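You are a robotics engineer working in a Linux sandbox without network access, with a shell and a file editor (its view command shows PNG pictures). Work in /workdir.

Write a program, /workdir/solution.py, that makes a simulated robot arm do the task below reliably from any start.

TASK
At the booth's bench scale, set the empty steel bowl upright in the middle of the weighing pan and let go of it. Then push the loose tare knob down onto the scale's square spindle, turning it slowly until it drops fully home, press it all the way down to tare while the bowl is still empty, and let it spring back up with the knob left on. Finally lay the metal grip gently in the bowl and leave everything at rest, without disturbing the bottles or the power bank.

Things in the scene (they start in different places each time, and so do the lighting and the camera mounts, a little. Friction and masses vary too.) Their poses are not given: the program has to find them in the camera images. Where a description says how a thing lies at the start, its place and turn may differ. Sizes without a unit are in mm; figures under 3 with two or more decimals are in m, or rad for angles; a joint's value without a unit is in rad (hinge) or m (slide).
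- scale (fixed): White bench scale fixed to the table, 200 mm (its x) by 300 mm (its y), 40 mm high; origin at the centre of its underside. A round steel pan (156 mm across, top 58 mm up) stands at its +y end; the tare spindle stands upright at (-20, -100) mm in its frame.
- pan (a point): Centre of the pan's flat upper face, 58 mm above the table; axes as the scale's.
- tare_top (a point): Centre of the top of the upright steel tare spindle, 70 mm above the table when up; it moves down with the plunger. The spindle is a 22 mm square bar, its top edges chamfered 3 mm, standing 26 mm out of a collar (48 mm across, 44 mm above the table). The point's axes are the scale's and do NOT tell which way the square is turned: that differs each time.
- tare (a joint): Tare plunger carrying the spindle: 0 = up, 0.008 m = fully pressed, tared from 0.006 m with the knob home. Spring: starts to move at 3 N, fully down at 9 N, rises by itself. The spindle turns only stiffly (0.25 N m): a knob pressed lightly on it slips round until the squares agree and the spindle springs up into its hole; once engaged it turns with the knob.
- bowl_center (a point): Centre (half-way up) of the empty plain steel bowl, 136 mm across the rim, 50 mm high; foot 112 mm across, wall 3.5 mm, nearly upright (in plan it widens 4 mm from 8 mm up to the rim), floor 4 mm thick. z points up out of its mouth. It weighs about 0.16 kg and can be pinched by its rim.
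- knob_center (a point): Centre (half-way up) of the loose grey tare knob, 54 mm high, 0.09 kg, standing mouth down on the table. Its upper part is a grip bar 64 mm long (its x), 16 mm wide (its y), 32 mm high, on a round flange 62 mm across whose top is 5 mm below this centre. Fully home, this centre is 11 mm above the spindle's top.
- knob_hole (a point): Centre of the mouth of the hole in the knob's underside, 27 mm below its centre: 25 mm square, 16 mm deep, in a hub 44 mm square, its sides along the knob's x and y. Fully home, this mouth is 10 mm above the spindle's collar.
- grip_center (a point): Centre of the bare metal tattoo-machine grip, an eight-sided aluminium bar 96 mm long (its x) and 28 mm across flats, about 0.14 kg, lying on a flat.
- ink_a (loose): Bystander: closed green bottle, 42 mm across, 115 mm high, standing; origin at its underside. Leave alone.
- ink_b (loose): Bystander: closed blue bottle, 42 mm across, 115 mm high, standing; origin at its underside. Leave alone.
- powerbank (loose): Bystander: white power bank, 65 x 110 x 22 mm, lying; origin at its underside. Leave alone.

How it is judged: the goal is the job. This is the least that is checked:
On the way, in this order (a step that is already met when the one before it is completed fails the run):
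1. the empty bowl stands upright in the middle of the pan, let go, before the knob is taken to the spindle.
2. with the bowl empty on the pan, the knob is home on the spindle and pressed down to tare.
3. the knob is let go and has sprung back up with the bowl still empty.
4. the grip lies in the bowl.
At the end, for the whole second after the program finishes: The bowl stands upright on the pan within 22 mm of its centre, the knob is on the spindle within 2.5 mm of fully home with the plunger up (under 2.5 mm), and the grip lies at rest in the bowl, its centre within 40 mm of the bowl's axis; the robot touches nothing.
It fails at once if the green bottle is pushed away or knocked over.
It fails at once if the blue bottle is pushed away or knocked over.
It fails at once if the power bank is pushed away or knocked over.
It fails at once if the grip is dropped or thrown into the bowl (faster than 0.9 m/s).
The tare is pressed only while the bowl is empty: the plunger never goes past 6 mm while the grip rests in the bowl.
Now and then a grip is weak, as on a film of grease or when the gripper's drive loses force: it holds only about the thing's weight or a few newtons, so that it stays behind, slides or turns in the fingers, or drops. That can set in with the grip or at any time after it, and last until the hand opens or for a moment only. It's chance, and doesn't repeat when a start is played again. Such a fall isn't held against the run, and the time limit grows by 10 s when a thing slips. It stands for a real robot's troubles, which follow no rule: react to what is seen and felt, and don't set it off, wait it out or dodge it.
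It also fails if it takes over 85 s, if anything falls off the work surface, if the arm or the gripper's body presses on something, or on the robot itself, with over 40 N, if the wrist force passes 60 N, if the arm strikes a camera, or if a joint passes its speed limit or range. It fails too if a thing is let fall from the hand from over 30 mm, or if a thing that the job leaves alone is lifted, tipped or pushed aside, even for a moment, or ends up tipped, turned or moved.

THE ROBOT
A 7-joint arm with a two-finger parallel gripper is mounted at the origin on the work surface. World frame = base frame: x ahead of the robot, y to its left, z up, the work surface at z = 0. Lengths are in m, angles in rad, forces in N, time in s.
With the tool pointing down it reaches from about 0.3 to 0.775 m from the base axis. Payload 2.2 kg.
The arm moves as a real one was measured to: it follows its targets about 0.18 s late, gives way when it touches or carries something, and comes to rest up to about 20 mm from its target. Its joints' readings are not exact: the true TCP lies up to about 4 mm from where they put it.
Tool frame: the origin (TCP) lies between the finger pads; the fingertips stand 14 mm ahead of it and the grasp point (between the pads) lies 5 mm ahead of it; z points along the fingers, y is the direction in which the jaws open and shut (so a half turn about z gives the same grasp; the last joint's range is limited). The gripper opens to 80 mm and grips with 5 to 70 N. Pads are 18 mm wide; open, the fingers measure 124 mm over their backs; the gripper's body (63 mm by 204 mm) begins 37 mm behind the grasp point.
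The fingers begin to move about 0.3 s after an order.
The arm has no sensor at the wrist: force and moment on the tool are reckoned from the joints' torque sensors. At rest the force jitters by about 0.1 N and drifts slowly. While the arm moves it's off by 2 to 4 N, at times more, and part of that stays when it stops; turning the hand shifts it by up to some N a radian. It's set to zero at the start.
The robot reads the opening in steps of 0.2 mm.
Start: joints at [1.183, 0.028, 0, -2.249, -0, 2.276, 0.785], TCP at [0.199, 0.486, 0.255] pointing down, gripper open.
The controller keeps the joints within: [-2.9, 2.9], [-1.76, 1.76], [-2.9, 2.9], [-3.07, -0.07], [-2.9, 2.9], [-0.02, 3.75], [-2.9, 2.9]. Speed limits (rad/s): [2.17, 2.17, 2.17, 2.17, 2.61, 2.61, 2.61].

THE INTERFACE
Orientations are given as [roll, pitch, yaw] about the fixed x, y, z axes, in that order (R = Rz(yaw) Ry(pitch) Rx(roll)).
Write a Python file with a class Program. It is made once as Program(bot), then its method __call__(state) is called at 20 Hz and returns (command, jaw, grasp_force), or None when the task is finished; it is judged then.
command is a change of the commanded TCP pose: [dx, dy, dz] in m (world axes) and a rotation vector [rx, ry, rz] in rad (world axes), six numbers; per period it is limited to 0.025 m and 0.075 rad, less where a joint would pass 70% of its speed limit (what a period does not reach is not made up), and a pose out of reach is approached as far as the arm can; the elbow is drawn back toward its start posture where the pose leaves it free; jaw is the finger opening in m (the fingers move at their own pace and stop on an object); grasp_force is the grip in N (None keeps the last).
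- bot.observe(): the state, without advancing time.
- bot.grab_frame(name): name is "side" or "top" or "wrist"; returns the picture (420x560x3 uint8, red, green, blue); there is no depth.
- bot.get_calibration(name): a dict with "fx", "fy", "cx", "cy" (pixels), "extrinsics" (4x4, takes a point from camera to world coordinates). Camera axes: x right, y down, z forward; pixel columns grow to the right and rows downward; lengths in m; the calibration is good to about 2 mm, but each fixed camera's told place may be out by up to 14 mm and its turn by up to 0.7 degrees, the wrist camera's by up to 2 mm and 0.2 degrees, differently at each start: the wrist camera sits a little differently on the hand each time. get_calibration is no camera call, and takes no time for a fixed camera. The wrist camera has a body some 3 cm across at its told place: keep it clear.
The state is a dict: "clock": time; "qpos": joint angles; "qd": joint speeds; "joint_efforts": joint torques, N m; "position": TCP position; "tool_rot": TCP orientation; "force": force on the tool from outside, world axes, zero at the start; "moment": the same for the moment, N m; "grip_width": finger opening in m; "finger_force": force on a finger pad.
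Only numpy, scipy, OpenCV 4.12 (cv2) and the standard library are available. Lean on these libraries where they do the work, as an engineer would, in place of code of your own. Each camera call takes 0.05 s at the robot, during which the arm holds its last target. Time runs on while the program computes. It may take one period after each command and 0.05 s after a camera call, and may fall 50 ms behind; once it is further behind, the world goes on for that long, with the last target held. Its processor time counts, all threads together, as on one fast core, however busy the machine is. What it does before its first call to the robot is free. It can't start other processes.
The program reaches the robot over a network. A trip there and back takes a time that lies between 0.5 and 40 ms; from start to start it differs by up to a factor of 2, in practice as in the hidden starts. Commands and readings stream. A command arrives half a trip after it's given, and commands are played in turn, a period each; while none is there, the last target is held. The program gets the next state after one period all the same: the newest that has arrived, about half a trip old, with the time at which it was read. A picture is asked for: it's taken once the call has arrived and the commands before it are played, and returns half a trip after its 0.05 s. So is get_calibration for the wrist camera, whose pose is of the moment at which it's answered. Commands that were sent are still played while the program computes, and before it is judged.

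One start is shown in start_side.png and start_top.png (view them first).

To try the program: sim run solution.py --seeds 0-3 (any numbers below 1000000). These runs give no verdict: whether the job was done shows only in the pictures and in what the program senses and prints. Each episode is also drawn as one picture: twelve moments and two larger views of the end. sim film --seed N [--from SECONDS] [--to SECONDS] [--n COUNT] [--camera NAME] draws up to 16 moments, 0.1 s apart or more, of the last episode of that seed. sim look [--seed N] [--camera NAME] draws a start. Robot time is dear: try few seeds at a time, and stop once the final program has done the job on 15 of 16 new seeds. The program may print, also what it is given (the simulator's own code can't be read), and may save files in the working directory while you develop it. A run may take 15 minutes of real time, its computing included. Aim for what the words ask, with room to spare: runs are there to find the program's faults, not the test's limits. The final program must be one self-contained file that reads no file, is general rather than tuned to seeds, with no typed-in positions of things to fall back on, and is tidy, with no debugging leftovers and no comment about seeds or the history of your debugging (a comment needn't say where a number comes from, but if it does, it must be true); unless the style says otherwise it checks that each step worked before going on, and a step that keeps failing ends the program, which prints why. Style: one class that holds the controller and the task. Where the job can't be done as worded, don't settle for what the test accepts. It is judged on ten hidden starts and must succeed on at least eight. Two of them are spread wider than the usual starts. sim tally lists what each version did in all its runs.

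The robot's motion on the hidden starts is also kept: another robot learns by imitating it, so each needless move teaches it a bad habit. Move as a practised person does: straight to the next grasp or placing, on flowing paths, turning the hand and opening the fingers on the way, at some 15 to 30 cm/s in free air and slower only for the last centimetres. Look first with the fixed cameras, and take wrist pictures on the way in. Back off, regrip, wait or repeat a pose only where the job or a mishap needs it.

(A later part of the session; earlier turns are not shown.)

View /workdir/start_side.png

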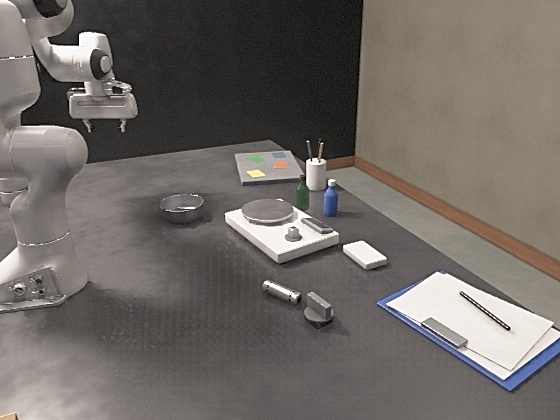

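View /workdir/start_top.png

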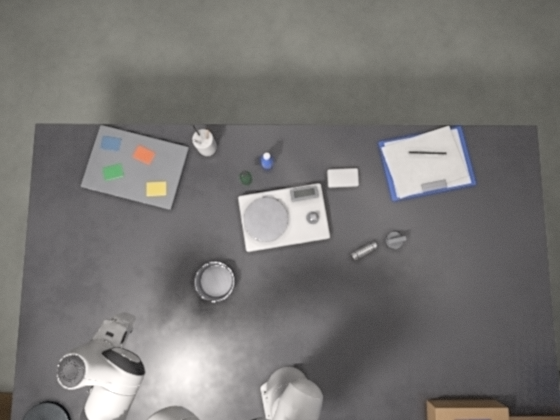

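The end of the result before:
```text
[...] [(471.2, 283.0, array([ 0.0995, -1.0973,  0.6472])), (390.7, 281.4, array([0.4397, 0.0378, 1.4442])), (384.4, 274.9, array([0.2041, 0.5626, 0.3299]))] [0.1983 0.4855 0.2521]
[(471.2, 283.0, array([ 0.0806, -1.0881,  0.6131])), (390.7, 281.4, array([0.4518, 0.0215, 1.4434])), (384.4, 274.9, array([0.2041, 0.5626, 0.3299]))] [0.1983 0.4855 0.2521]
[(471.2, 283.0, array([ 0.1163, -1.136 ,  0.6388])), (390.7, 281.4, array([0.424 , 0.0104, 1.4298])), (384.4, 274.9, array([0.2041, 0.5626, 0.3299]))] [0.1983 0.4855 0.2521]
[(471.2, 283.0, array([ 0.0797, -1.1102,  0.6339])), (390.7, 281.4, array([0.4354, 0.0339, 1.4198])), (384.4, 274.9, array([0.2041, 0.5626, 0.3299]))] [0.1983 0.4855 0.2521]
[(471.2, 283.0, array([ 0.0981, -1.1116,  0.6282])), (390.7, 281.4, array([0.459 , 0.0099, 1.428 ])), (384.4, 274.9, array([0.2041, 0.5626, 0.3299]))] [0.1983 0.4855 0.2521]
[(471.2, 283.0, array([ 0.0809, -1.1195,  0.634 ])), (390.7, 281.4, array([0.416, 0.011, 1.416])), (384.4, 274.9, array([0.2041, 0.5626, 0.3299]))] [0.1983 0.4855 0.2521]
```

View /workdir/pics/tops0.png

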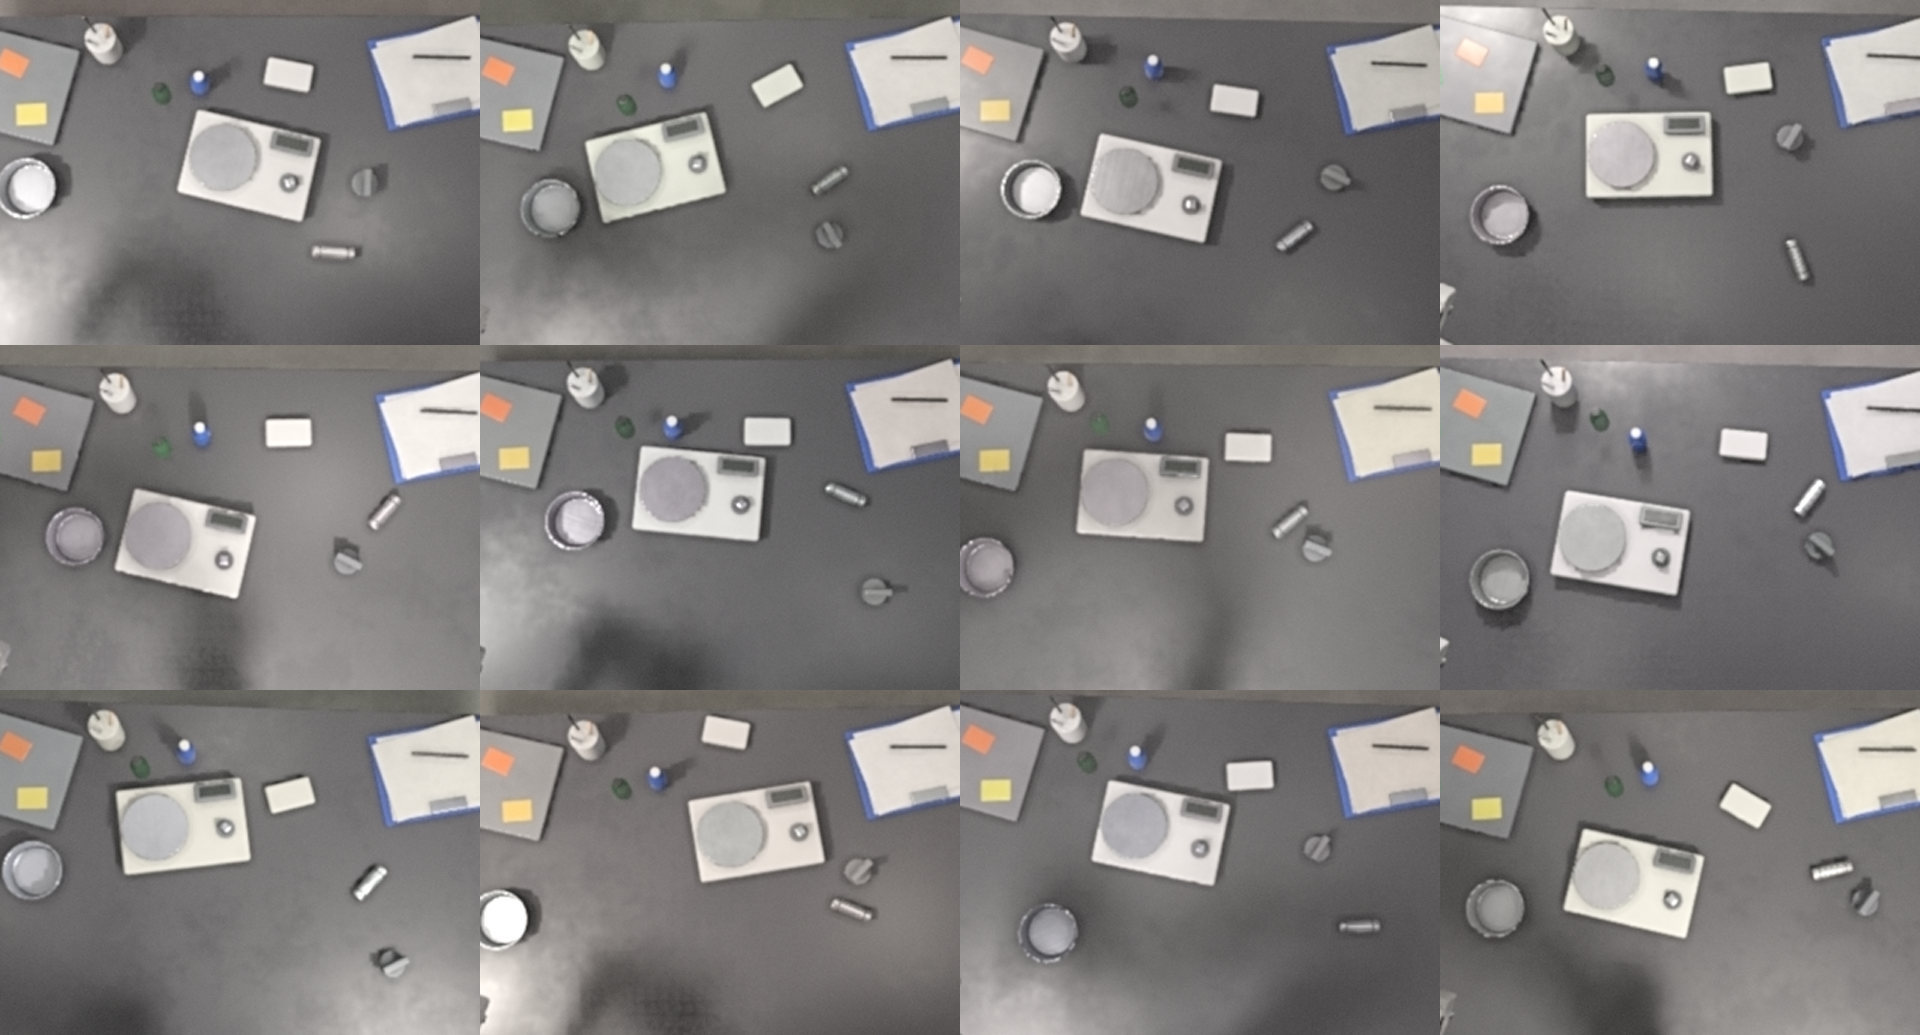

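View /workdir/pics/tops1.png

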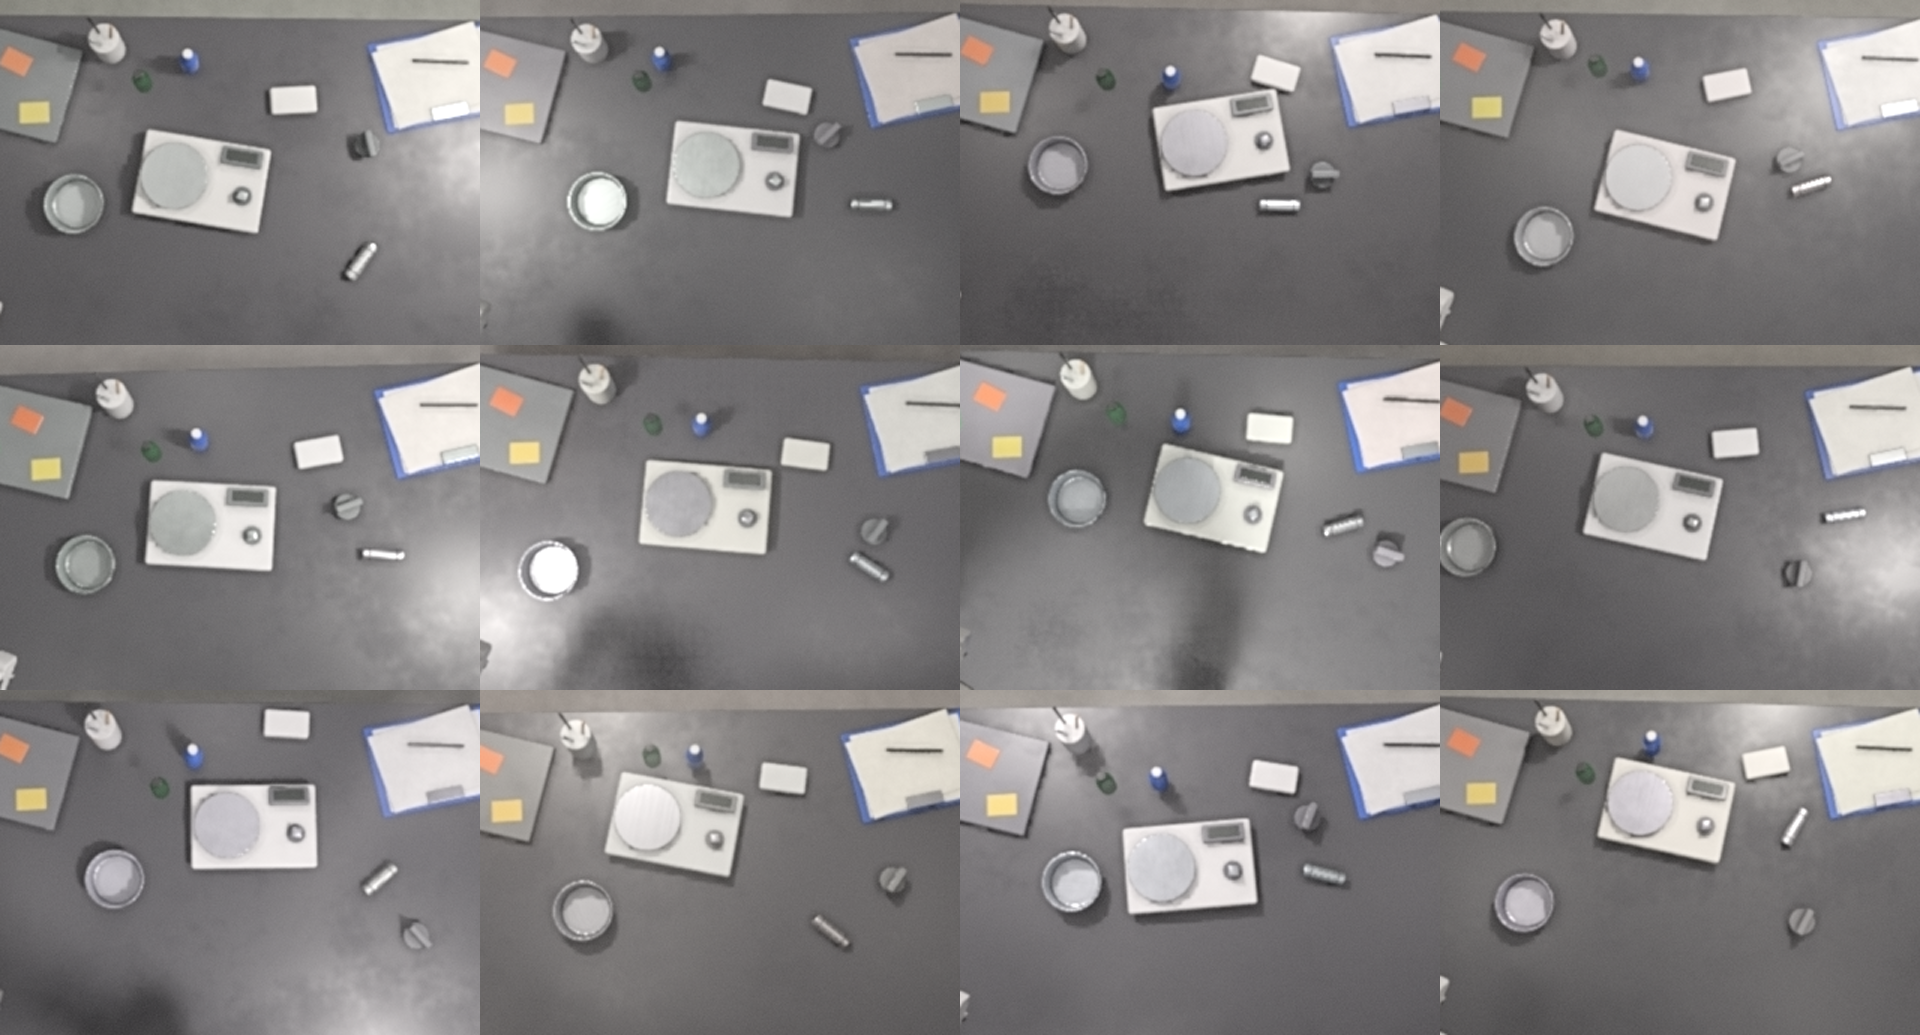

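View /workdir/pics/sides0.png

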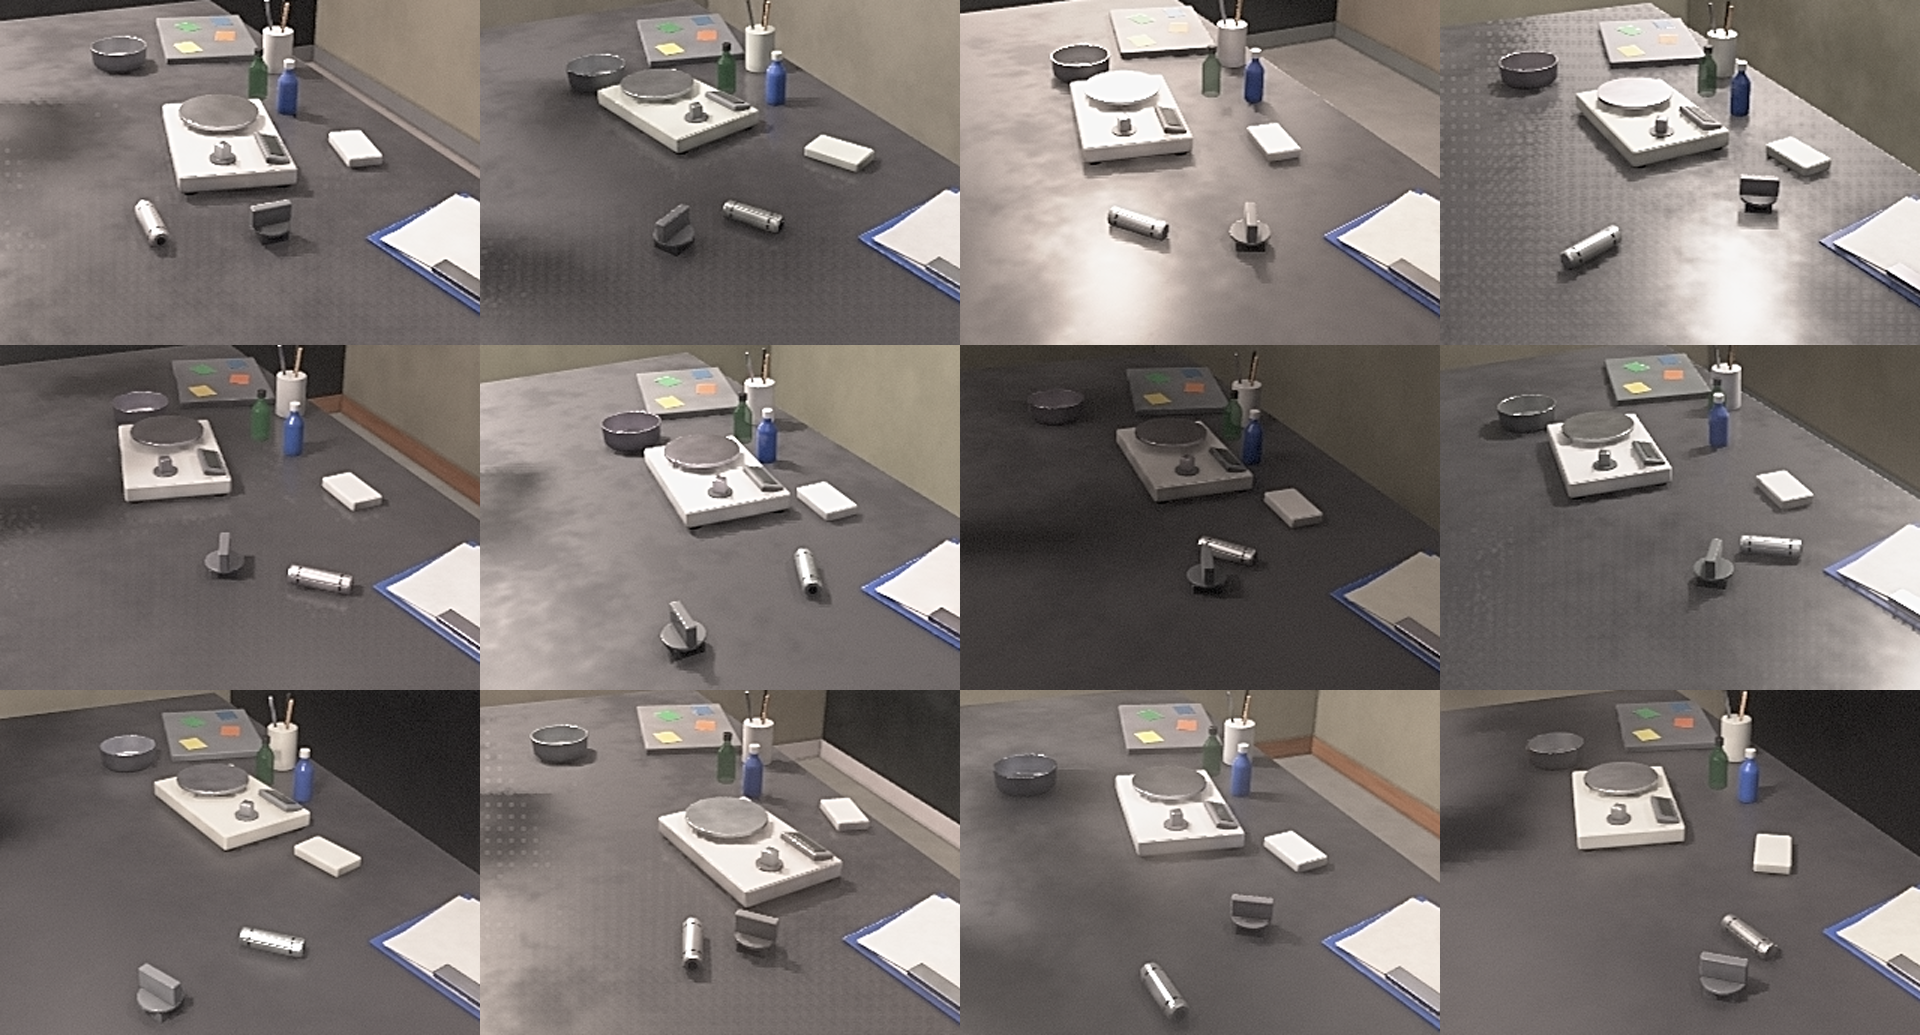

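```bash
cd /workdir; cat > probe1.py <<'E'
import numpy as np, pickle
from scipy.spatial.transform import Rotation as Ro
def down(y): return Ro.from_euler('xyz',[np.pi,0,y])
class Program:
    def __init__(s, bot):
        s.bot=bot; s.log=[]; s.pics=[]; s.g=s.run()
    def __call__(s, st):
        s.st=st
        r=next(s.g,None)
        if r is None: pickle.dump((s.log,s.pics),open('data/probe1.pkl','wb')); return None
        s.log.append((st,s.p.copy(),s.R.as_rotvec()))
        return r
    def go(s,p,yaw,T,hold=1.0,pic=True,mid=False):
        p0,R0=s.p.copy(),s.R; rv=(down(yaw)*R0.inv()).as_rotvec(); n=int(T*20)
        for i in range(1,n+1):
            u=i/n; u=u**3*(10-15*u+6*u*u)
            q=p0+(np.array(p)-p0)*u; R=Ro.from_rotvec(rv*u)*R0
            c=np.r_[q-s.p,(R*s.R.inv()).as_rotvec()]; s.p,s.R=q,R
            if mid and i in(n//2,n*3//4): s.snap()
            yield c,s.jaw,20
        for i in range(int(hold*20)): yield np.zeros(6),s.jaw,20
        if pic: s.snap()
    def snap(s):
        t0=s.st['clock']; im=s.bot.grab_frame('wrist'); o=s.bot.observe(); c=s.bot.get_calibration('wrist'); o2=s.bot.observe()
        print(t0,o['clock'],o2['clock'])
        s.pics.append((im,c,t0,o,o2))
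    def run(s):
        c=s.bot.get_calibration('top'); E=c['extrinsics']
        def bp(u,v,z):
            d=E[:3,:3]@[(u-c['cx'])/c['fx'],(v-c['cy'])/c['fy'],1]; return E[:3,3]+d*(z-E[2,3])/d[2]
        sp,pan,bowl,knob,grip=bp(323,232,.06),bp(278.7,214.7,.058),bp(148.7,235,.04),bp(372.7,231,.03),bp(352,278,.014)
        print(sp,pan,bowl,knob,grip)
        s.p=s.st['position'].copy(); s.R=Ro.from_euler('xyz',s.st['tool_rot']); s.jaw=.08
        yield from s.go([*bowl[:2]+[0.03,-.05],.15],0.6,1.6)
        s.jaw=.03
        yield from s.go([*pan[:2]+[0,-.066],.2],0,1.6)
        yield from s.go([*sp[:2],.2],0,1.0)
        yield from s.go([*sp[:2],.13],0,.8)
        yield from s.go([*sp[:2]+[.003,0],.13],0,.3,pic=False)
        yield from s.go([*sp[:2]+[.006,0],.13],0,.3,pic=False)
        yield from s.go([*sp[:2]+[.006,.003],.13],0,.3,pic=False)
        yield from s.go([*sp[:2]+[.006,.006],.13],0,.3,pic=False)
        yield from s.go([*sp[:2],.13],0.8,2.)
        s.jaw=.05
        yield from s.go([*knob[:2],.14],0,1.4,mid=True)
        yield from s.go([*knob[:2],.09],0.5,.8)
        yield from s.go([*grip[:2],.13],-1.2,2.)
        yield from s.go([*grip[:2],.07],-1.2,.8)
E
sim run probe1.py --seeds 0; python3 - <<'E'
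import pickle,cv2,numpy as np
from scipy.spatial.transform import Rotation as Ro
log,pics=pickle.load(open('data/probe1.pkl','rb'))
ims=[p[0][...,::-1] for p in pics]; ims+=[ims[0]*0]*(12-len(ims))
cv2.imwrite('pics/w.png',np.vstack([np.hstack(ims[i*3:i*3+3]) for i in range(4)]))
np.set_printoptions(precision=1,suppress=True,linewidth=200)
for st,p,r in log[::3]:
  print('%.2f'%st['clock'],p*1e3,(st['position']-p)*1e3,np.degrees((Ro.from_euler('xyz',st['tool_rot'])*Ro.from_rotvec(r).inv()).as_rotvec()),st['force'],'%.1f'%(st['grip_width']*1e3))
E
```

View /workdir/pics/w.png

```text
seed 0: ran (28.31 s)
  peaks (forces smoothed over 0.04 s; joint_speed as a share of its limit): {'wrist_N': 1.85, 'joint_speed': 0.56}
  printed:
    [ 0.53130137 -0.13553933  0.06      ] [0.59388032 0.01746207 0.058     ] [0.52992409 0.4756538  0.04      ] [ 0.53439094 -0.31524615  0.03      ] [ 0.36990666 -0.23902408  0.014     ]
    2.6 2.6583 2.6667
    5.2667 5.3333 5.3417
    7.3417 7.4083 7.4167
    9.2167 9.275 9.2917
    17.4917 17.5583 17.5667
    18.2167 18.2833 18.2917
    18.6417 18.7 18.7167
    20.1167 20.1833 20.1917
    21.9917 22.05 22.0583
    25.0583 25.125 25.1333
    26.9333 27.0 27.0083
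seed 0 drawn, picture: /workdir/pics/film_27_0.png
1 run
0.00 [198.4 485.5 252. ] [-0.1  0.   0. ] [-0.  0.  0.] [0. 0. 0.] 80.6
0.15 [204.1 484.6 250.4] [-5.8  1.   1.6] [-0.   0.   0.5] [ 0. -0. -0.] 80.6
0.30 [224.8 481.1 244.6] [-25.9   4.1   7.3] [-0.   0.   2.4] [-1.  -0.4  0.4] 80.6
0.45 [263.4 474.7 233.7] [-56.1   7.6  16. ] [-0.1  0.   5. ] [-2.7 -0.5  0.4] 80.1
0.60 [317.  465.9 218.6] [-84.2   8.6  23.6] [ 0.  -0.1  7.1] [-2.1  0.1 -1.3] 79.9
0.75 [379.1 455.6 201. ] [-102.     8.1   29.5] [-0.1 -0.5  8.2] [-0.9  1.3 -1.1] 79.9
0.90 [441.2 445.3 183.5] [-106.8    6.4   32.3] [-0.2 -0.7  8.6] [ 0.3  0.4 -0.4] 79.9
1.05 [494.8 436.4 168.4] [-98.3   3.3  30.4] [-0.3 -0.6  7.7] [ 1.6 -0.2 -0.7] 79.9
1.20 [533.4 430.  157.5] [-76.9  -0.1  23.5] [-0.1 -1.1  5.8] [ 3.2 -0.1 -0.5] 79.9
1.35 [554.1 426.6 151.6] [-48.9  -4.3  12.5] [-0.1 -1.3  3.7] [ 2.3 -2.3  0.5] 79.9
1.50 [559.8 425.7 150. ] [-22.   -7.9   2.1] [-0.2 -1.3  1.9] [ 3.6 -0.5 -0.9] 79.9
1.65 [559.9 425.7 150. ] [-5.7 -8.6 -3.7] [-0.4 -1.4  1.1] [ 4.4 -1.  -1.1] 79.9
1.80 [559.9 425.7 150. ] [-2.  -5.9 -4.4] [-0.3 -1.3  1.1] [ 3.9 -1.5 -1.7] 79.9
1.95 [559.9 425.7 150. ] [-2.9 -2.7 -3.2] [-0.1 -1.2  1.1] [ 5.1 -1.3 -2. ] 79.9
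2.10 [559.9 425.7 150. ] [-3.3 -1.4 -3. ] [ 0.2 -1.1  1.1] [ 4.9 -1.2 -2.5] 79.9
2.25 [559.9 425.7 150. ] [-3.4 -1.3 -3.3] [ 0.4 -0.9  1. ] [ 4.7 -1.  -2.6] 79.9
2.40 [559.9 425.7 150. ] [-3.4 -1.2 -3.5] [ 0.6 -0.7  0.9] [ 4.6 -0.9 -2.8] 79.9
2.55 [559.9 425.7 150. ] [-3.5 -1.  -3.6] [ 0.7 -0.7  0.8] [ 4.7 -1.2 -2.6] 79.9
2.77 [560.2 422.3 150.4] [-3.8  2.6 -4.1] [ 0.7 -0.6  1.1] [ 4.8 -1.1 -2.6] 79.9
2.92 [561.6 402.5 152.4] [-4.8 21.9 -6.3] [ 0.7 -0.6  2.4] [ 4.7 -0.5 -2.5] 79.9
3.07 [564.6 359.7 157. ] [ -3.9  59.  -11. ] [ 0.6 -0.7  4.8] [ 5.5  2.1 -2.5] 74.5
3.22 [569.3 295.2 163.8] [ -1.5  99.4 -18.4] [ 0.3 -0.2  7.4] [ 3.9  1.1 -1.3] 60.2
3.37 [574.9 216.3 172.1] [  3.7 127.4 -22.8] [-0.1 -0.1  9. ] [ 2.8 -1.1 -1.5] 45.2
3.52 [580.8 133.6 180.8] [  8.4 136.6 -22.7] [-0.6 -0.1  9. ] [ 3.6 -0.  -1.2] 31.8
3.67 [586.2  58.4 188.7] [  8.8 130.3 -19.9] [-1.   0.   8.2] [ 4.6 -2.5 -1. ] 30.0
3.82 [590.4   0.5 194.8] [  6.  109.4 -16.3] [-1.2  0.2  6.7] [ 6.5 -5.2 -0.6] 30.0
3.97 [592.9 -34.4 198.5] [  3.9  74.6 -12. ] [-1.4  0.1  4.3] [ 4.3 -4.7 -1.2] 30.0
4.12 [593.8 -47.5 199.9] [ 3.1 37.9 -8.3] [-1.4 -0.2  1.7] [ 6.2 -5.9 -0.7] 30.0
4.27 [593.9 -48.5 200. ] [ 2.5 14.8 -7. ] [-1.4 -0.3 -0.1] [ 7.1 -5.8 -1. ] 30.0
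4.42 [593.9 -48.5 200. ] [ 2.2 10.5 -7. ] [-1.4 -0.3 -0.6] [ 6.  -5.  -2.4] 30.0
4.57 [593.9 -48.5 200. ] [ 2.3 14.  -7.6] [-1.2 -0.2 -0.3] [ 6.2 -6.6 -1.3] 30.0
4.72 [593.9 -48.5 200. ] [ 2.3 16.  -8.3] [-0.9 -0.2 -0.1] [ 5.7 -6.8 -0.9] 30.0
4.87 [593.9 -48.5 200. ] [ 2.2 16.  -8.6] [-0.7 -0.2 -0.2] [ 5.5 -7.  -1.1] 30.0
5.02 [593.9 -48.5 200. ] [ 2.2 15.9 -8.5] [-0.4 -0.2 -0.3] [ 5.3 -6.8 -1.4] 30.0
5.17 [593.9 -48.5 200. ] [ 2.3 16.3 -8.4] [-0.2 -0.2 -0.3] [ 5.2 -7.3 -1. ] 30.0
5.39 [593.3 -49.3 200. ] [ 2.8 17.7 -8.5] [ 0.1 -0.2 -0.3] [ 5.2 -7.1 -1.1] 30.0
5.54 [587.4 -57.5 200. ] [ 8.8 25.8 -8.4] [ 0.1 -0.2 -0.2] [ 5.3 -7.1 -1.2] 30.0
5.69 [574.  -76.2 200. ] [21.5 41.4 -8.3] [ 0.1 -0.2 -0.3] [ 5.7 -5.7 -1.4] 30.0
5.84 [ 556.8 -100.1  200. ] [31.8 53.3 -8.8] [-0.1  0.2 -0.9] [ 7.1 -3.4 -1.4] 30.0
5.99 [ 541.5 -121.4  200. ] [33.5 52.4 -8.9] [-0.   0.5 -1.2] [ 7.  -4.1 -0.8] 30.0
6.14 [ 533.  -133.2  200. ] [25.2 38.8 -8.2] [ 0.1  0.5 -1.3] [ 6.6 -4.6 -1.9] 30.0
6.29 [ 531.3 -135.5  200. ] [12.3 22.3 -7.1] [ 0.3  0.5 -1.4] [ 6.9 -5.4 -1.9] 30.0
6.44 [ 531.3 -135.5  200. ] [ 4.6 15.  -6.2] [ 0.3  0.5 -1.5] [ 7.1 -5.2 -1.1] 30.0
6.59 [ 531.3 -135.5  200. ] [ 2.9 15.6 -6. ] [ 0.3  0.5 -1.3] [ 7.1 -5.4 -0.7] 30.0
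6.74 [ 531.3 -135.5  200. ] [ 3.1 17.4 -6.3] [ 0.3  0.5 -1.1] [ 6.5 -5.3 -0.8] 30.0
6.89 [ 531.3 -135.5  200. ] [ 3.2 17.6 -6.5] [ 0.3  0.5 -1. ] [ 6.2 -5.3 -0.7] 30.0
7.04 [ 531.3 -135.5  200. ] [ 3.1 17.1 -6.6] [ 0.4  0.5 -1. ] [ 6.  -5.2 -0.8] 30.0
7.19 [ 531.3 -135.5  200. ] [ 3.  17.  -6.7] [ 0.4  0.5 -0.9] [ 6.  -4.8 -0.7] 30.0
7.34 [ 531.3 -135.5  199.8] [ 3.1 17.  -6.7] [ 0.4  0.5 -0.9] [ 6.  -5.  -0.8] 30.0
7.57 [ 531.3 -135.5  192.8] [ 3.1 17.   0.3] [ 0.4  0.4 -0.8] [ 6.2 -5.  -0.8] 30.0
7.72 [ 531.3 -135.5  173.1] [ 2.8 17.2 19.1] [ 0.4  0.3 -0.8] [ 6.9 -4.8 -0.5] 30.0
7.87 [ 531.3 -135.5  149.3] [ 0.4 17.6 36.3] [ 0.4  0.  -0.8] [ 7.3 -4.7  1.5] 30.0
8.02 [ 531.3 -135.5  133.4] [-2.  17.8 34. ] [ 0.1 -0.1 -0.8] [ 6.3 -5.4  1.4] 30.0
8.17 [ 531.3 -135.5  130. ] [-3.2 17.7 13.7] [-0.1  0.1 -0.7] [ 6.1 -5.3  0.1] 30.0
8.32 [ 531.3 -135.5  130. ] [-3.9 17.7 -2.1] [-0.2  0.4 -0.7] [ 4.9 -6.1  1.2] 30.0
8.47 [ 531.3 -135.5  130. ] [-4.1 17.8 -5.2] [-0.1  0.4 -0.7] [ 5.  -6.5  2.4] 30.0
8.62 [ 531.3 -135.5  130. ] [-4.  17.8 -5.2] [-0.1  0.4 -0.7] [ 4.8 -6.6  2. ] 30.0
8.77 [ 531.3 -135.5  130. ] [-3.9 17.9 -5.3] [-0.   0.4 -0.7] [ 4.9 -6.5  1.7] 30.0
8.92 [ 531.3 -135.5  130. ] [-3.9 18.  -5.3] [ 0.1  0.3 -0.7] [ 4.8 -6.5  1.8] 30.0
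9.07 [ 531.3 -135.5  130. ] [-3.9 18.2 -5.4] [ 0.1  0.3 -0.7] [ 4.5 -6.9  1.8] 30.0
9.22 [ 531.4 -135.5  130. ] [-4.  18.3 -5.4] [ 0.2  0.3 -0.8] [ 4.5 -6.9  2. ] 30.0
9.44 [ 533.7 -135.5  130. ] [-6.2 18.4 -5.4] [ 0.3  0.3 -0.8] [ 4.5 -6.8  2. ] 30.0
9.59 [ 534.3 -135.5  130. ] [-6.7 18.6 -5.4] [ 0.3  0.3 -0.8] [ 4.5 -7.   1.8] 30.0
9.74 [ 534.3 -135.5  130. ] [-6.3 19.  -5.2] [ 0.3  0.2 -0.7] [ 4.4 -7.5  1.5] 30.0
9.89 [ 534.3 -135.5  130. ] [-6.  19.  -5.1] [ 0.3  0.2 -0.6] [ 4.3 -7.8  1.6] 30.0
10.04 [ 534.3 -135.5  130. ] [-6.1 18.9 -5.1] [ 0.3  0.2 -0.6] [ 4.2 -7.7  1.6] 30.0
10.19 [ 534.3 -135.5  130. ] [-6.1 18.9 -5.1] [ 0.3  0.2 -0.6] [ 4.5 -7.6  1.7] 30.0
10.34 [ 534.3 -135.5  130. ] [-6.1 18.8 -5.1] [ 0.3  0.2 -0.5] [ 4.4 -7.7  1.7] 30.0
10.49 [ 534.3 -135.5  130. ] [-6.1 18.8 -5.1] [ 0.4  0.2 -0.5] [ 4.5 -7.6  1.6] 30.0
10.64 [ 534.9 -135.5  130. ] [-6.7 18.8 -5.1] [ 0.4  0.2 -0.4] [ 4.5 -7.6  1.7] 30.0
10.79 [ 537.2 -135.5  130. ] [-8.9 18.8 -5.1] [ 0.4  0.2 -0.4] [ 4.3 -7.5  1.8] 30.0
10.94 [ 537.3 -135.5  130. ] [-7.9 18.8 -4.3] [ 0.4  0.1 -0.4] [ 4.1 -7.1  0.9] 30.0
11.09 [ 537.3 -135.5  130. ] [-6.8 18.9 -3.5] [ 0.3 -0.1 -0.3] [ 4.1 -7.1  0.3] 30.0
11.24 [ 537.3 -135.5  130. ] [-6.6 18.9 -3.4] [ 0.3 -0.1 -0.3] [ 3.9 -7.2 -0.1] 30.0
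11.39 [ 537.3 -135.5  130. ] [-6.7 18.8 -3.4] [ 0.3 -0.1 -0.2] [ 3.7 -7.1 -0. ] 30.0
11.54 [ 537.3 -135.5  130. ] [-6.7 18.8 -3.4] [ 0.3 -0.1 -0.2] [ 3.8 -7.1 -0.1] 30.0
11.69 [ 537.3 -135.5  130. ] [-6.7 18.8 -3.4] [ 0.4 -0.1 -0.2] [ 3.8 -7.  -0. ] 30.0
11.84 [ 537.3 -135.5  130. ] [-6.7 18.8 -3.4] [ 0.4 -0.1 -0.2] [ 3.8 -7.1 -0.1] 30.0
11.99 [ 537.3 -134.   130. ] [-6.7 17.3 -3.4] [ 0.4 -0.1 -0.2] [ 4.  -7.  -0.1] 30.0
12.14 [ 537.3 -132.5  130. ] [-6.6 16.1 -3.4] [ 0.4 -0.1 -0.1] [ 4.1 -7.3 -0.1] 30.0
12.29 [ 537.3 -132.5  130. ] [-6.3 17.6 -3.5] [ 0.4 -0.1  0.1] [ 3.8 -6.9 -0.1] 30.0
12.44 [ 537.3 -132.5  130. ] [-6.1 18.4 -3.5] [ 0.4 -0.1  0.1] [ 3.8 -6.9  0.1] 30.0
12.59 [ 537.3 -132.5  130. ] [-6.1 18.5 -3.5] [ 0.4 -0.1  0.2] [ 3.9 -6.9  0.1] 30.0
12.74 [ 537.3 -132.5  130. ] [-6.1 18.4 -3.5] [ 0.4 -0.1  0.2] [ 4.  -6.9  0.1] 30.0
12.89 [ 537.3 -132.5  130. ] [-6.1 18.4 -3.5] [ 0.4 -0.1  0.2] [ 4.1 -6.9  0.1] 30.0
13.04 [ 537.3 -132.5  130. ] [-6.1 18.3 -3.5] [ 0.4 -0.1  0.2] [ 4.2 -6.9  0.2] 30.0
13.19 [ 537.3 -132.4  130. ] [-6.2 18.2 -3.5] [ 0.4 -0.1  0.2] [ 4.2 -6.8  0.1] 30.0
13.34 [ 537.3 -130.2  130. ] [-6.2 16.  -3.5] [ 0.4 -0.1  0.2] [ 4.1 -6.9  0.2] 30.0
13.49 [ 537.3 -129.5  130. ] [-6.  16.1 -3.5] [ 0.4 -0.1  0.3] [ 3.6 -6.8  0.2] 30.0
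13.64 [ 537.3 -129.5  130. ] [-5.7 17.5 -3.5] [ 0.5 -0.1  0.4] [ 4.1 -7.5 -0.1] 30.0
13.79 [ 537.3 -129.5  130. ] [-5.6 17.9 -3.5] [ 0.5 -0.1  0.5] [ 4.2 -7.3 -0. ] 30.0
13.94 [ 537.3 -129.5  130. ] [-5.6 17.9 -3.5] [ 0.5 -0.1  0.5] [ 4.2 -7.3 -0. ] 30.0
14.09 [ 537.3 -129.5  130. ] [-5.6 17.9 -3.5] [ 0.5 -0.1  0.5] [ 4.2 -7.3 -0.1] 30.0
14.24 [ 537.3 -129.5  130. ] [-5.6 17.9 -3.5] [ 0.5 -0.1  0.5] [ 4.2 -7.3  0.1] 30.0
14.39 [ 537.3 -129.5  130. ] [-5.6 17.9 -3.5] [ 0.5 -0.1  0.5] [ 4.1 -7.3 -0. ] 30.0
14.54 [ 537.3 -129.5  130. ] [-5.6 18.  -3.5] [ 0.5 -0.1  0.5] [ 4.1 -7.4  0. ] 30.0
14.69 [ 537.2 -129.6  130. ] [-5.5 18.1 -3.5] [ 0.5 -0.1 -0.2] [ 4.2 -7.4 -0.1] 30.0
14.84 [ 537.  -129.9  130. ] [-5.3 18.4 -3.5] [ 0.4 -0.1 -2. ] [ 4.2 -7.5  0. ] 30.0
14.99 [ 536.5 -130.3  130. ] [-4.7 19.2 -3.5] [ 0.3 -0.  -5. ] [ 4.2 -7.3 -0. ] 30.0
15.14 [ 535.9 -131.   130. ] [-4.  20.3 -3.6] [ 0.2  0.  -7.8] [ 3.4 -7.2  0.3] 30.0
15.29 [ 535.1 -131.7  130. ] [-3.4 20.5 -3.6] [ 0.2  0.  -9.9] [ 4.5 -6.8  0.3] 30.0
15.44 [ 534.3 -132.5  130. ] [-2.8 20.1 -3.6] [  0.3   0.  -11.2] [ 3.9 -5.5 -0.9] 30.0
15.59 [ 533.5 -133.4  130. ] [-2.2 19.7 -3.5] [  0.3   0.  -11.6] [ 4.6 -4.7 -1.1] 30.0
15.74 [ 532.7 -134.1  130. ] [-1.7 19.4 -3.4] [  0.4  -0.  -11.1] [ 5.9 -2.  -0.8] 30.0
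15.89 [ 532.1 -134.7  130. ] [-1.2 19.1 -3.4] [ 0.4 -0.  -9.8] [ 3.5 -0.4 -1.1] 30.0
16.04 [ 531.6 -135.2  130. ] [-0.9 18.8 -3.3] [ 0.4 -0.1 -7.9] [ 3.5  0.3 -1. ] 30.0
16.19 [ 531.4 -135.4  130. ] [-0.7 18.5 -3.2] [ 0.5 -0.1 -5.6] [ 3.2  0.8 -1.3] 30.0
16.34 [ 531.3 -135.5  130. ] [-0.7 18.3 -3.1] [ 0.5 -0.1 -3.5] [1.6 0.9 0. ] 30.0
16.49 [ 531.3 -135.5  130. ] [-0.7 18.2 -3.1] [ 0.5 -0.1 -2.1] [ 2.   1.2 -0.7] 30.0
16.64 [ 531.3 -135.5  130. ] [-0.7 18.2 -3.1] [ 0.5 -0.1 -1.5] [ 1.8  1.5 -0.8] 30.0
16.79 [ 531.3 -135.5  130. ] [-0.7 18.2 -3.1] [ 0.5 -0.1 -1.4] [ 1.9  1.4 -1.1] 30.0
16.94 [ 531.3 -135.5  130. ] [-0.7 18.2 -3.1] [ 0.5 -0.1 -1.3] [ 1.9  1.3 -1. ] 30.0
17.09 [ 531.3 -135.5  130. ] [-0.7 18.2 -3.1] [ 0.5 -0.1 -1.3] [ 2.   1.4 -0.8] 30.0
17.24 [ 531.3 -135.5  130. ] [-0.7 18.2 -3.1] [ 0.5 -0.1 -1.2] [ 1.9  1.3 -0.8] 30.0
17.39 [ 531.3 -135.5  130. ] [-0.7 18.2 -3.1] [ 0.5 -0.1 -1.2] [ 2.   1.2 -0.9] 30.0
17.62 [ 531.3 -136.1  130. ] [-0.8 18.5 -3.2] [ 0.5 -0.1 -1. ] [ 1.7  1.  -1.4] 30.0
17.77 [ 531.4 -143.2  130.4] [-1.  25.1 -3.6] [ 0.4 -0.1  0.8] [ 1.4  1.4 -1.5] 30.0
17.92 [ 531.7 -161.5  131.4] [-2.1 40.4 -4.7] [ 0.3 -0.1  5.2] [ 2.1  2.2 -1.5] 31.6
18.07 [ 532.2 -190.4  133.1] [-5.2 57.6 -6.3] [ 0.1 -0.  10.8] [ 3.5  2.4 -0.3] 44.9
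18.22 [ 532.8 -225.4  135. ] [-7.7 71.1 -5.6] [-0.3 -0.3 14.5] [ 1.9 -0.  -1.9] 49.7
18.44 [ 533.4 -260.4  136.9] [-9.2 64.2 -2.8] [-0.7 -0.8 14. ] [ 3.8 -2.5  0.7] 49.9
18.59 [ 533.9 -289.2  138.6] [-9.5 67.2 -2.9] [-0.8 -0.8 13.9] [ 5.  -1.7 -0.2] 49.9
18.82 [ 534.3 -307.6  139.6] [-9.7 41.4 -1.6] [-0.9 -0.7  8.3] [ 4.6 -3.9 -1.3] 49.9
18.97 [ 534.4 -314.7  140. ] [-9.1 32.7 -2.2] [-0.9 -0.7  5.8] [ 6.9 -5.5 -0.9] 49.9
19.12 [ 534.4 -315.2  140. ] [-7.6 22.9 -2.1] [-0.9 -0.7  2.9] [ 6.8 -4.8 -0.5] 49.9
19.27 [ 534.4 -315.2  140. ] [-6.7 18.2 -2.3] [-0.9 -0.7  1.7] [ 6.3 -4.2 -0.9] 49.9
19.42 [ 534.4 -315.2  140. ] [-6.3 17.6 -2.5] [-0.9 -0.6  1.4] [ 5.7 -4.2 -1.3] 49.9
19.57 [ 534.4 -315.2  140. ] [-6.2 17.8 -2.5] [-0.9 -0.7  1.3] [ 6.  -4.2 -1.1] 49.9
19.72 [ 534.4 -315.2  140. ] [-6.  18.2 -2.6] [-0.8 -0.7  1.2] [ 5.9 -4.3 -0.7] 49.9
19.87 [ 534.4 -315.2  140. ] [-5.9 18.3 -2.7] [-0.7 -0.8  1.1] [ 5.9 -4.5 -0.7] 49.9
20.02 [ 534.4 -315.2  140. ] [-5.8 18.4 -2.8] [-0.6 -0.8  1.1] [ 5.8 -4.4 -0.6] 49.9
20.24 [ 534.4 -315.2  139.2] [-5.5 18.7 -2.1] [-0.4 -0.9  0.5] [ 5.8 -4.5 -0.6] 49.9
20.39 [ 534.4 -315.2  131. ] [-5.4 18.9  6. ] [-0.3 -1.  -4.2] [ 5.9 -5.  -0.3] 49.9
20.54 [ 534.4 -315.2  115. ] [-5.3 20.5 20. ] [ -0.1  -0.8 -12.3] [ 7.1 -5.6  0.3] 49.9
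20.69 [ 534.4 -315.2   99. ] [-6.8 22.7 26.9] [  0.1  -0.2 -15.4] [ 6.8 -4.3  0.3] 49.9
20.84 [ 534.4 -315.2   90.8] [-8.2 22.5 19.1] [  0.2   0.1 -11.5] [ 4.8 -4.2  1.4] 49.9
20.99 [ 534.4 -315.2   90. ] [-9.1 21.6  3.8] [ 0.3  0.2 -5.1] [ 3.8 -2.8  0.5] 49.9
21.14 [ 534.4 -315.2   90. ] [-8.7 21.2 -3.8] [ 0.4  0.3 -2.3] [ 3.6 -2.4  0.4] 49.9
21.29 [ 534.4 -315.2   90. ] [-7.  21.3 -3.5] [ 0.4  0.2 -1.6] [ 2.8 -1.6  0.6] 49.9
21.44 [ 534.4 -315.2   90. ] [-5.9 21.  -2.6] [ 0.4  0.1 -1.4] [ 2.6 -1.3  0.5] 49.9
21.59 [ 534.4 -315.2   90. ] [-5.8 21.  -2.6] [ 0.4  0.1 -1.4] [ 2.7 -1.2  0.1] 49.9
21.74 [ 534.4 -315.2   90. ] [-5.8 21.  -2.6] [ 0.4  0.1 -1.3] [ 2.7 -1.2  0.1] 49.9
21.89 [ 534.4 -315.2   90. ] [-5.8 21.  -2.6] [ 0.4  0.1 -1.3] [ 2.7 -1.1  0.1] 49.9
22.11 [ 534.2 -315.2   90. ] [-5.7 20.9 -2.6] [ 0.4  0.1 -1.2] [ 2.7 -1.1  0.2] 49.9
22.26 [ 531.8 -314.    90.6] [-3.2 19.8 -3.2] [0.4 0.1 0.3] [ 2.7 -1.1  0.1] 49.9
22.41 [ 524.9 -310.8   92.3] [ 3.7 16.6 -4.9] [0.4 0.1 4.3] [ 2.7 -1.   0.2] 49.9
22.56 [ 512.7 -305.2   95.3] [15.2 10.2 -7.9] [ 0.3  0.1 10.2] [ 3.9 -1.6 -0.1] 49.9
22.71 [ 495.7 -297.3   99.4] [ 27.1   1.6 -13.7] [ 0.3  0.2 15.4] [ 6.6 -3.5 -1.5] 49.9
22.86 [ 474.9 -287.7  104.5] [ 36.1  -4.3 -18.6] [ 0.3  0.3 19.6] [ 6.7 -3.4 -0.9] 49.9
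23.01 [ 452.1 -277.1  110. ] [ 42.4  -6.7 -20.2] [ 0.2  0.5 22.3] [ 6.3 -7.6  0.5] 49.9
23.16 [ 429.4 -266.6  115.5] [ 44.7  -7.1 -19.6] [ 0.   0.7 23.5] [ 6.9 -7.9 -2.2] 49.9
23.31 [ 408.6 -256.9  120.6] [ 42.3  -6.3 -18.2] [-0.1  0.9 23.1] [ 6.9 -8.6 -1.4] 49.9
23.46 [ 391.6 -249.1  124.7] [ 36.3  -3.9 -16.3] [-0.2  1.  20.4] [  5.9 -10.2  -0.2] 49.9
23.61 [ 379.4 -243.4  127.7] [ 27.9   0.5 -14. ] [ 0.1  0.9 16.1] [  5.2 -14.8  -2.5] 49.9
23.76 [ 372.5 -240.2  129.4] [ 18.5   5.6 -11.4] [ 0.3  0.7 11. ] [  4.  -14.3  -1.1] 49.9
23.91 [ 370.1 -239.1  130. ] [ 9.5 10.2 -8.9] [0.4 0.7 6.4] [  3.2 -14.1  -2.3] 49.9
24.06 [ 369.9 -239.   130. ] [ 3.9 14.2 -7.1] [0.4 0.7 3.4] [  3.7 -14.7  -3.7] 49.9
24.21 [ 369.9 -239.   130. ] [ 1.9 15.6 -6.4] [0.4 0.6 2.3] [  4.4 -15.   -2.9] 49.9
24.36 [ 369.9 -239.   130. ] [ 1.3 15.2 -6.5] [0.4 0.6 2. ] [  4.8 -15.3  -2.5] 49.9
24.51 [ 369.9 -239.   130. ] [ 1.  14.8 -6.5] [0.5 0.6 1.9] [  4.2 -15.   -2.3] 49.9
24.66 [ 369.9 -239.   130. ] [ 0.9 14.7 -6.6] [0.5 0.6 1.9] [  4.2 -14.7  -2.2] 49.9
24.81 [ 369.9 -239.   130. ] [ 1.  14.8 -6.7] [0.5 0.6 1.9] [  3.9 -14.7  -2.1] 49.9
24.96 [ 369.9 -239.   130. ] [ 1.  14.9 -6.7] [0.5 0.6 1.9] [  3.8 -14.7  -2.1] 49.9
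25.18 [ 369.9 -239.   129. ] [ 1.  14.9 -5.8] [0.5 0.6 1.9] [  3.9 -14.8  -2.2] 49.9
25.33 [ 369.9 -239.   119.2] [ 1.1 14.9  4. ] [0.5 0.6 1.9] [  3.8 -14.7  -2.1] 49.9
25.48 [ 369.9 -239.   100. ] [ 0.5 15.3 22.3] [0.4 0.4 1.9] [  3.9 -15.   -0.8] 49.9
25.63 [ 369.9 -239.    80.8] [-1.4 16.2 34.5] [0.  0.  1.9] [  3.  -14.9   1. ] 49.9
25.78 [ 369.9 -239.    71. ] [-3.3 16.6 27.3] [-0.4  0.1  2. ] [  2.5 -14.4   3. ] 49.9
25.93 [ 369.9 -239.    70. ] [-6. 18.  9.] [-0.5  0.4  2. ] [  2.3 -14.5   1.3] 49.9
26.08 [ 369.9 -239.    70. ] [-8.3 19.4 -1.4] [-0.4  0.7  2. ] [  2.8 -13.9   2.3] 49.9
26.23 [ 369.9 -239.    70. ] [-8.3 19.4 -2.3] [-0.4  0.7  2. ] [  2.6 -14.5   2.2] 49.9
26.38 [ 369.9 -239.    70. ] [-7.4 18.9 -1.9] [-0.4  0.6  2. ] [  1.9 -14.6   1.1] 49.9
26.53 [ 369.9 -239.    70. ] [-7.2 18.8 -1.8] [-0.3  0.6  1.9] [  1.8 -14.7   1.2] 49.9
26.68 [ 369.9 -239.    70. ] [-7.2 18.9 -1.8] [-0.3  0.6  1.9] [  1.6 -14.8   1. ] 49.9
26.83 [ 369.9 -239.    70. ] [-7.2 19.  -1.9] [-0.3  0.5  1.9] [  1.7 -15.1   1.1] 49.9
```

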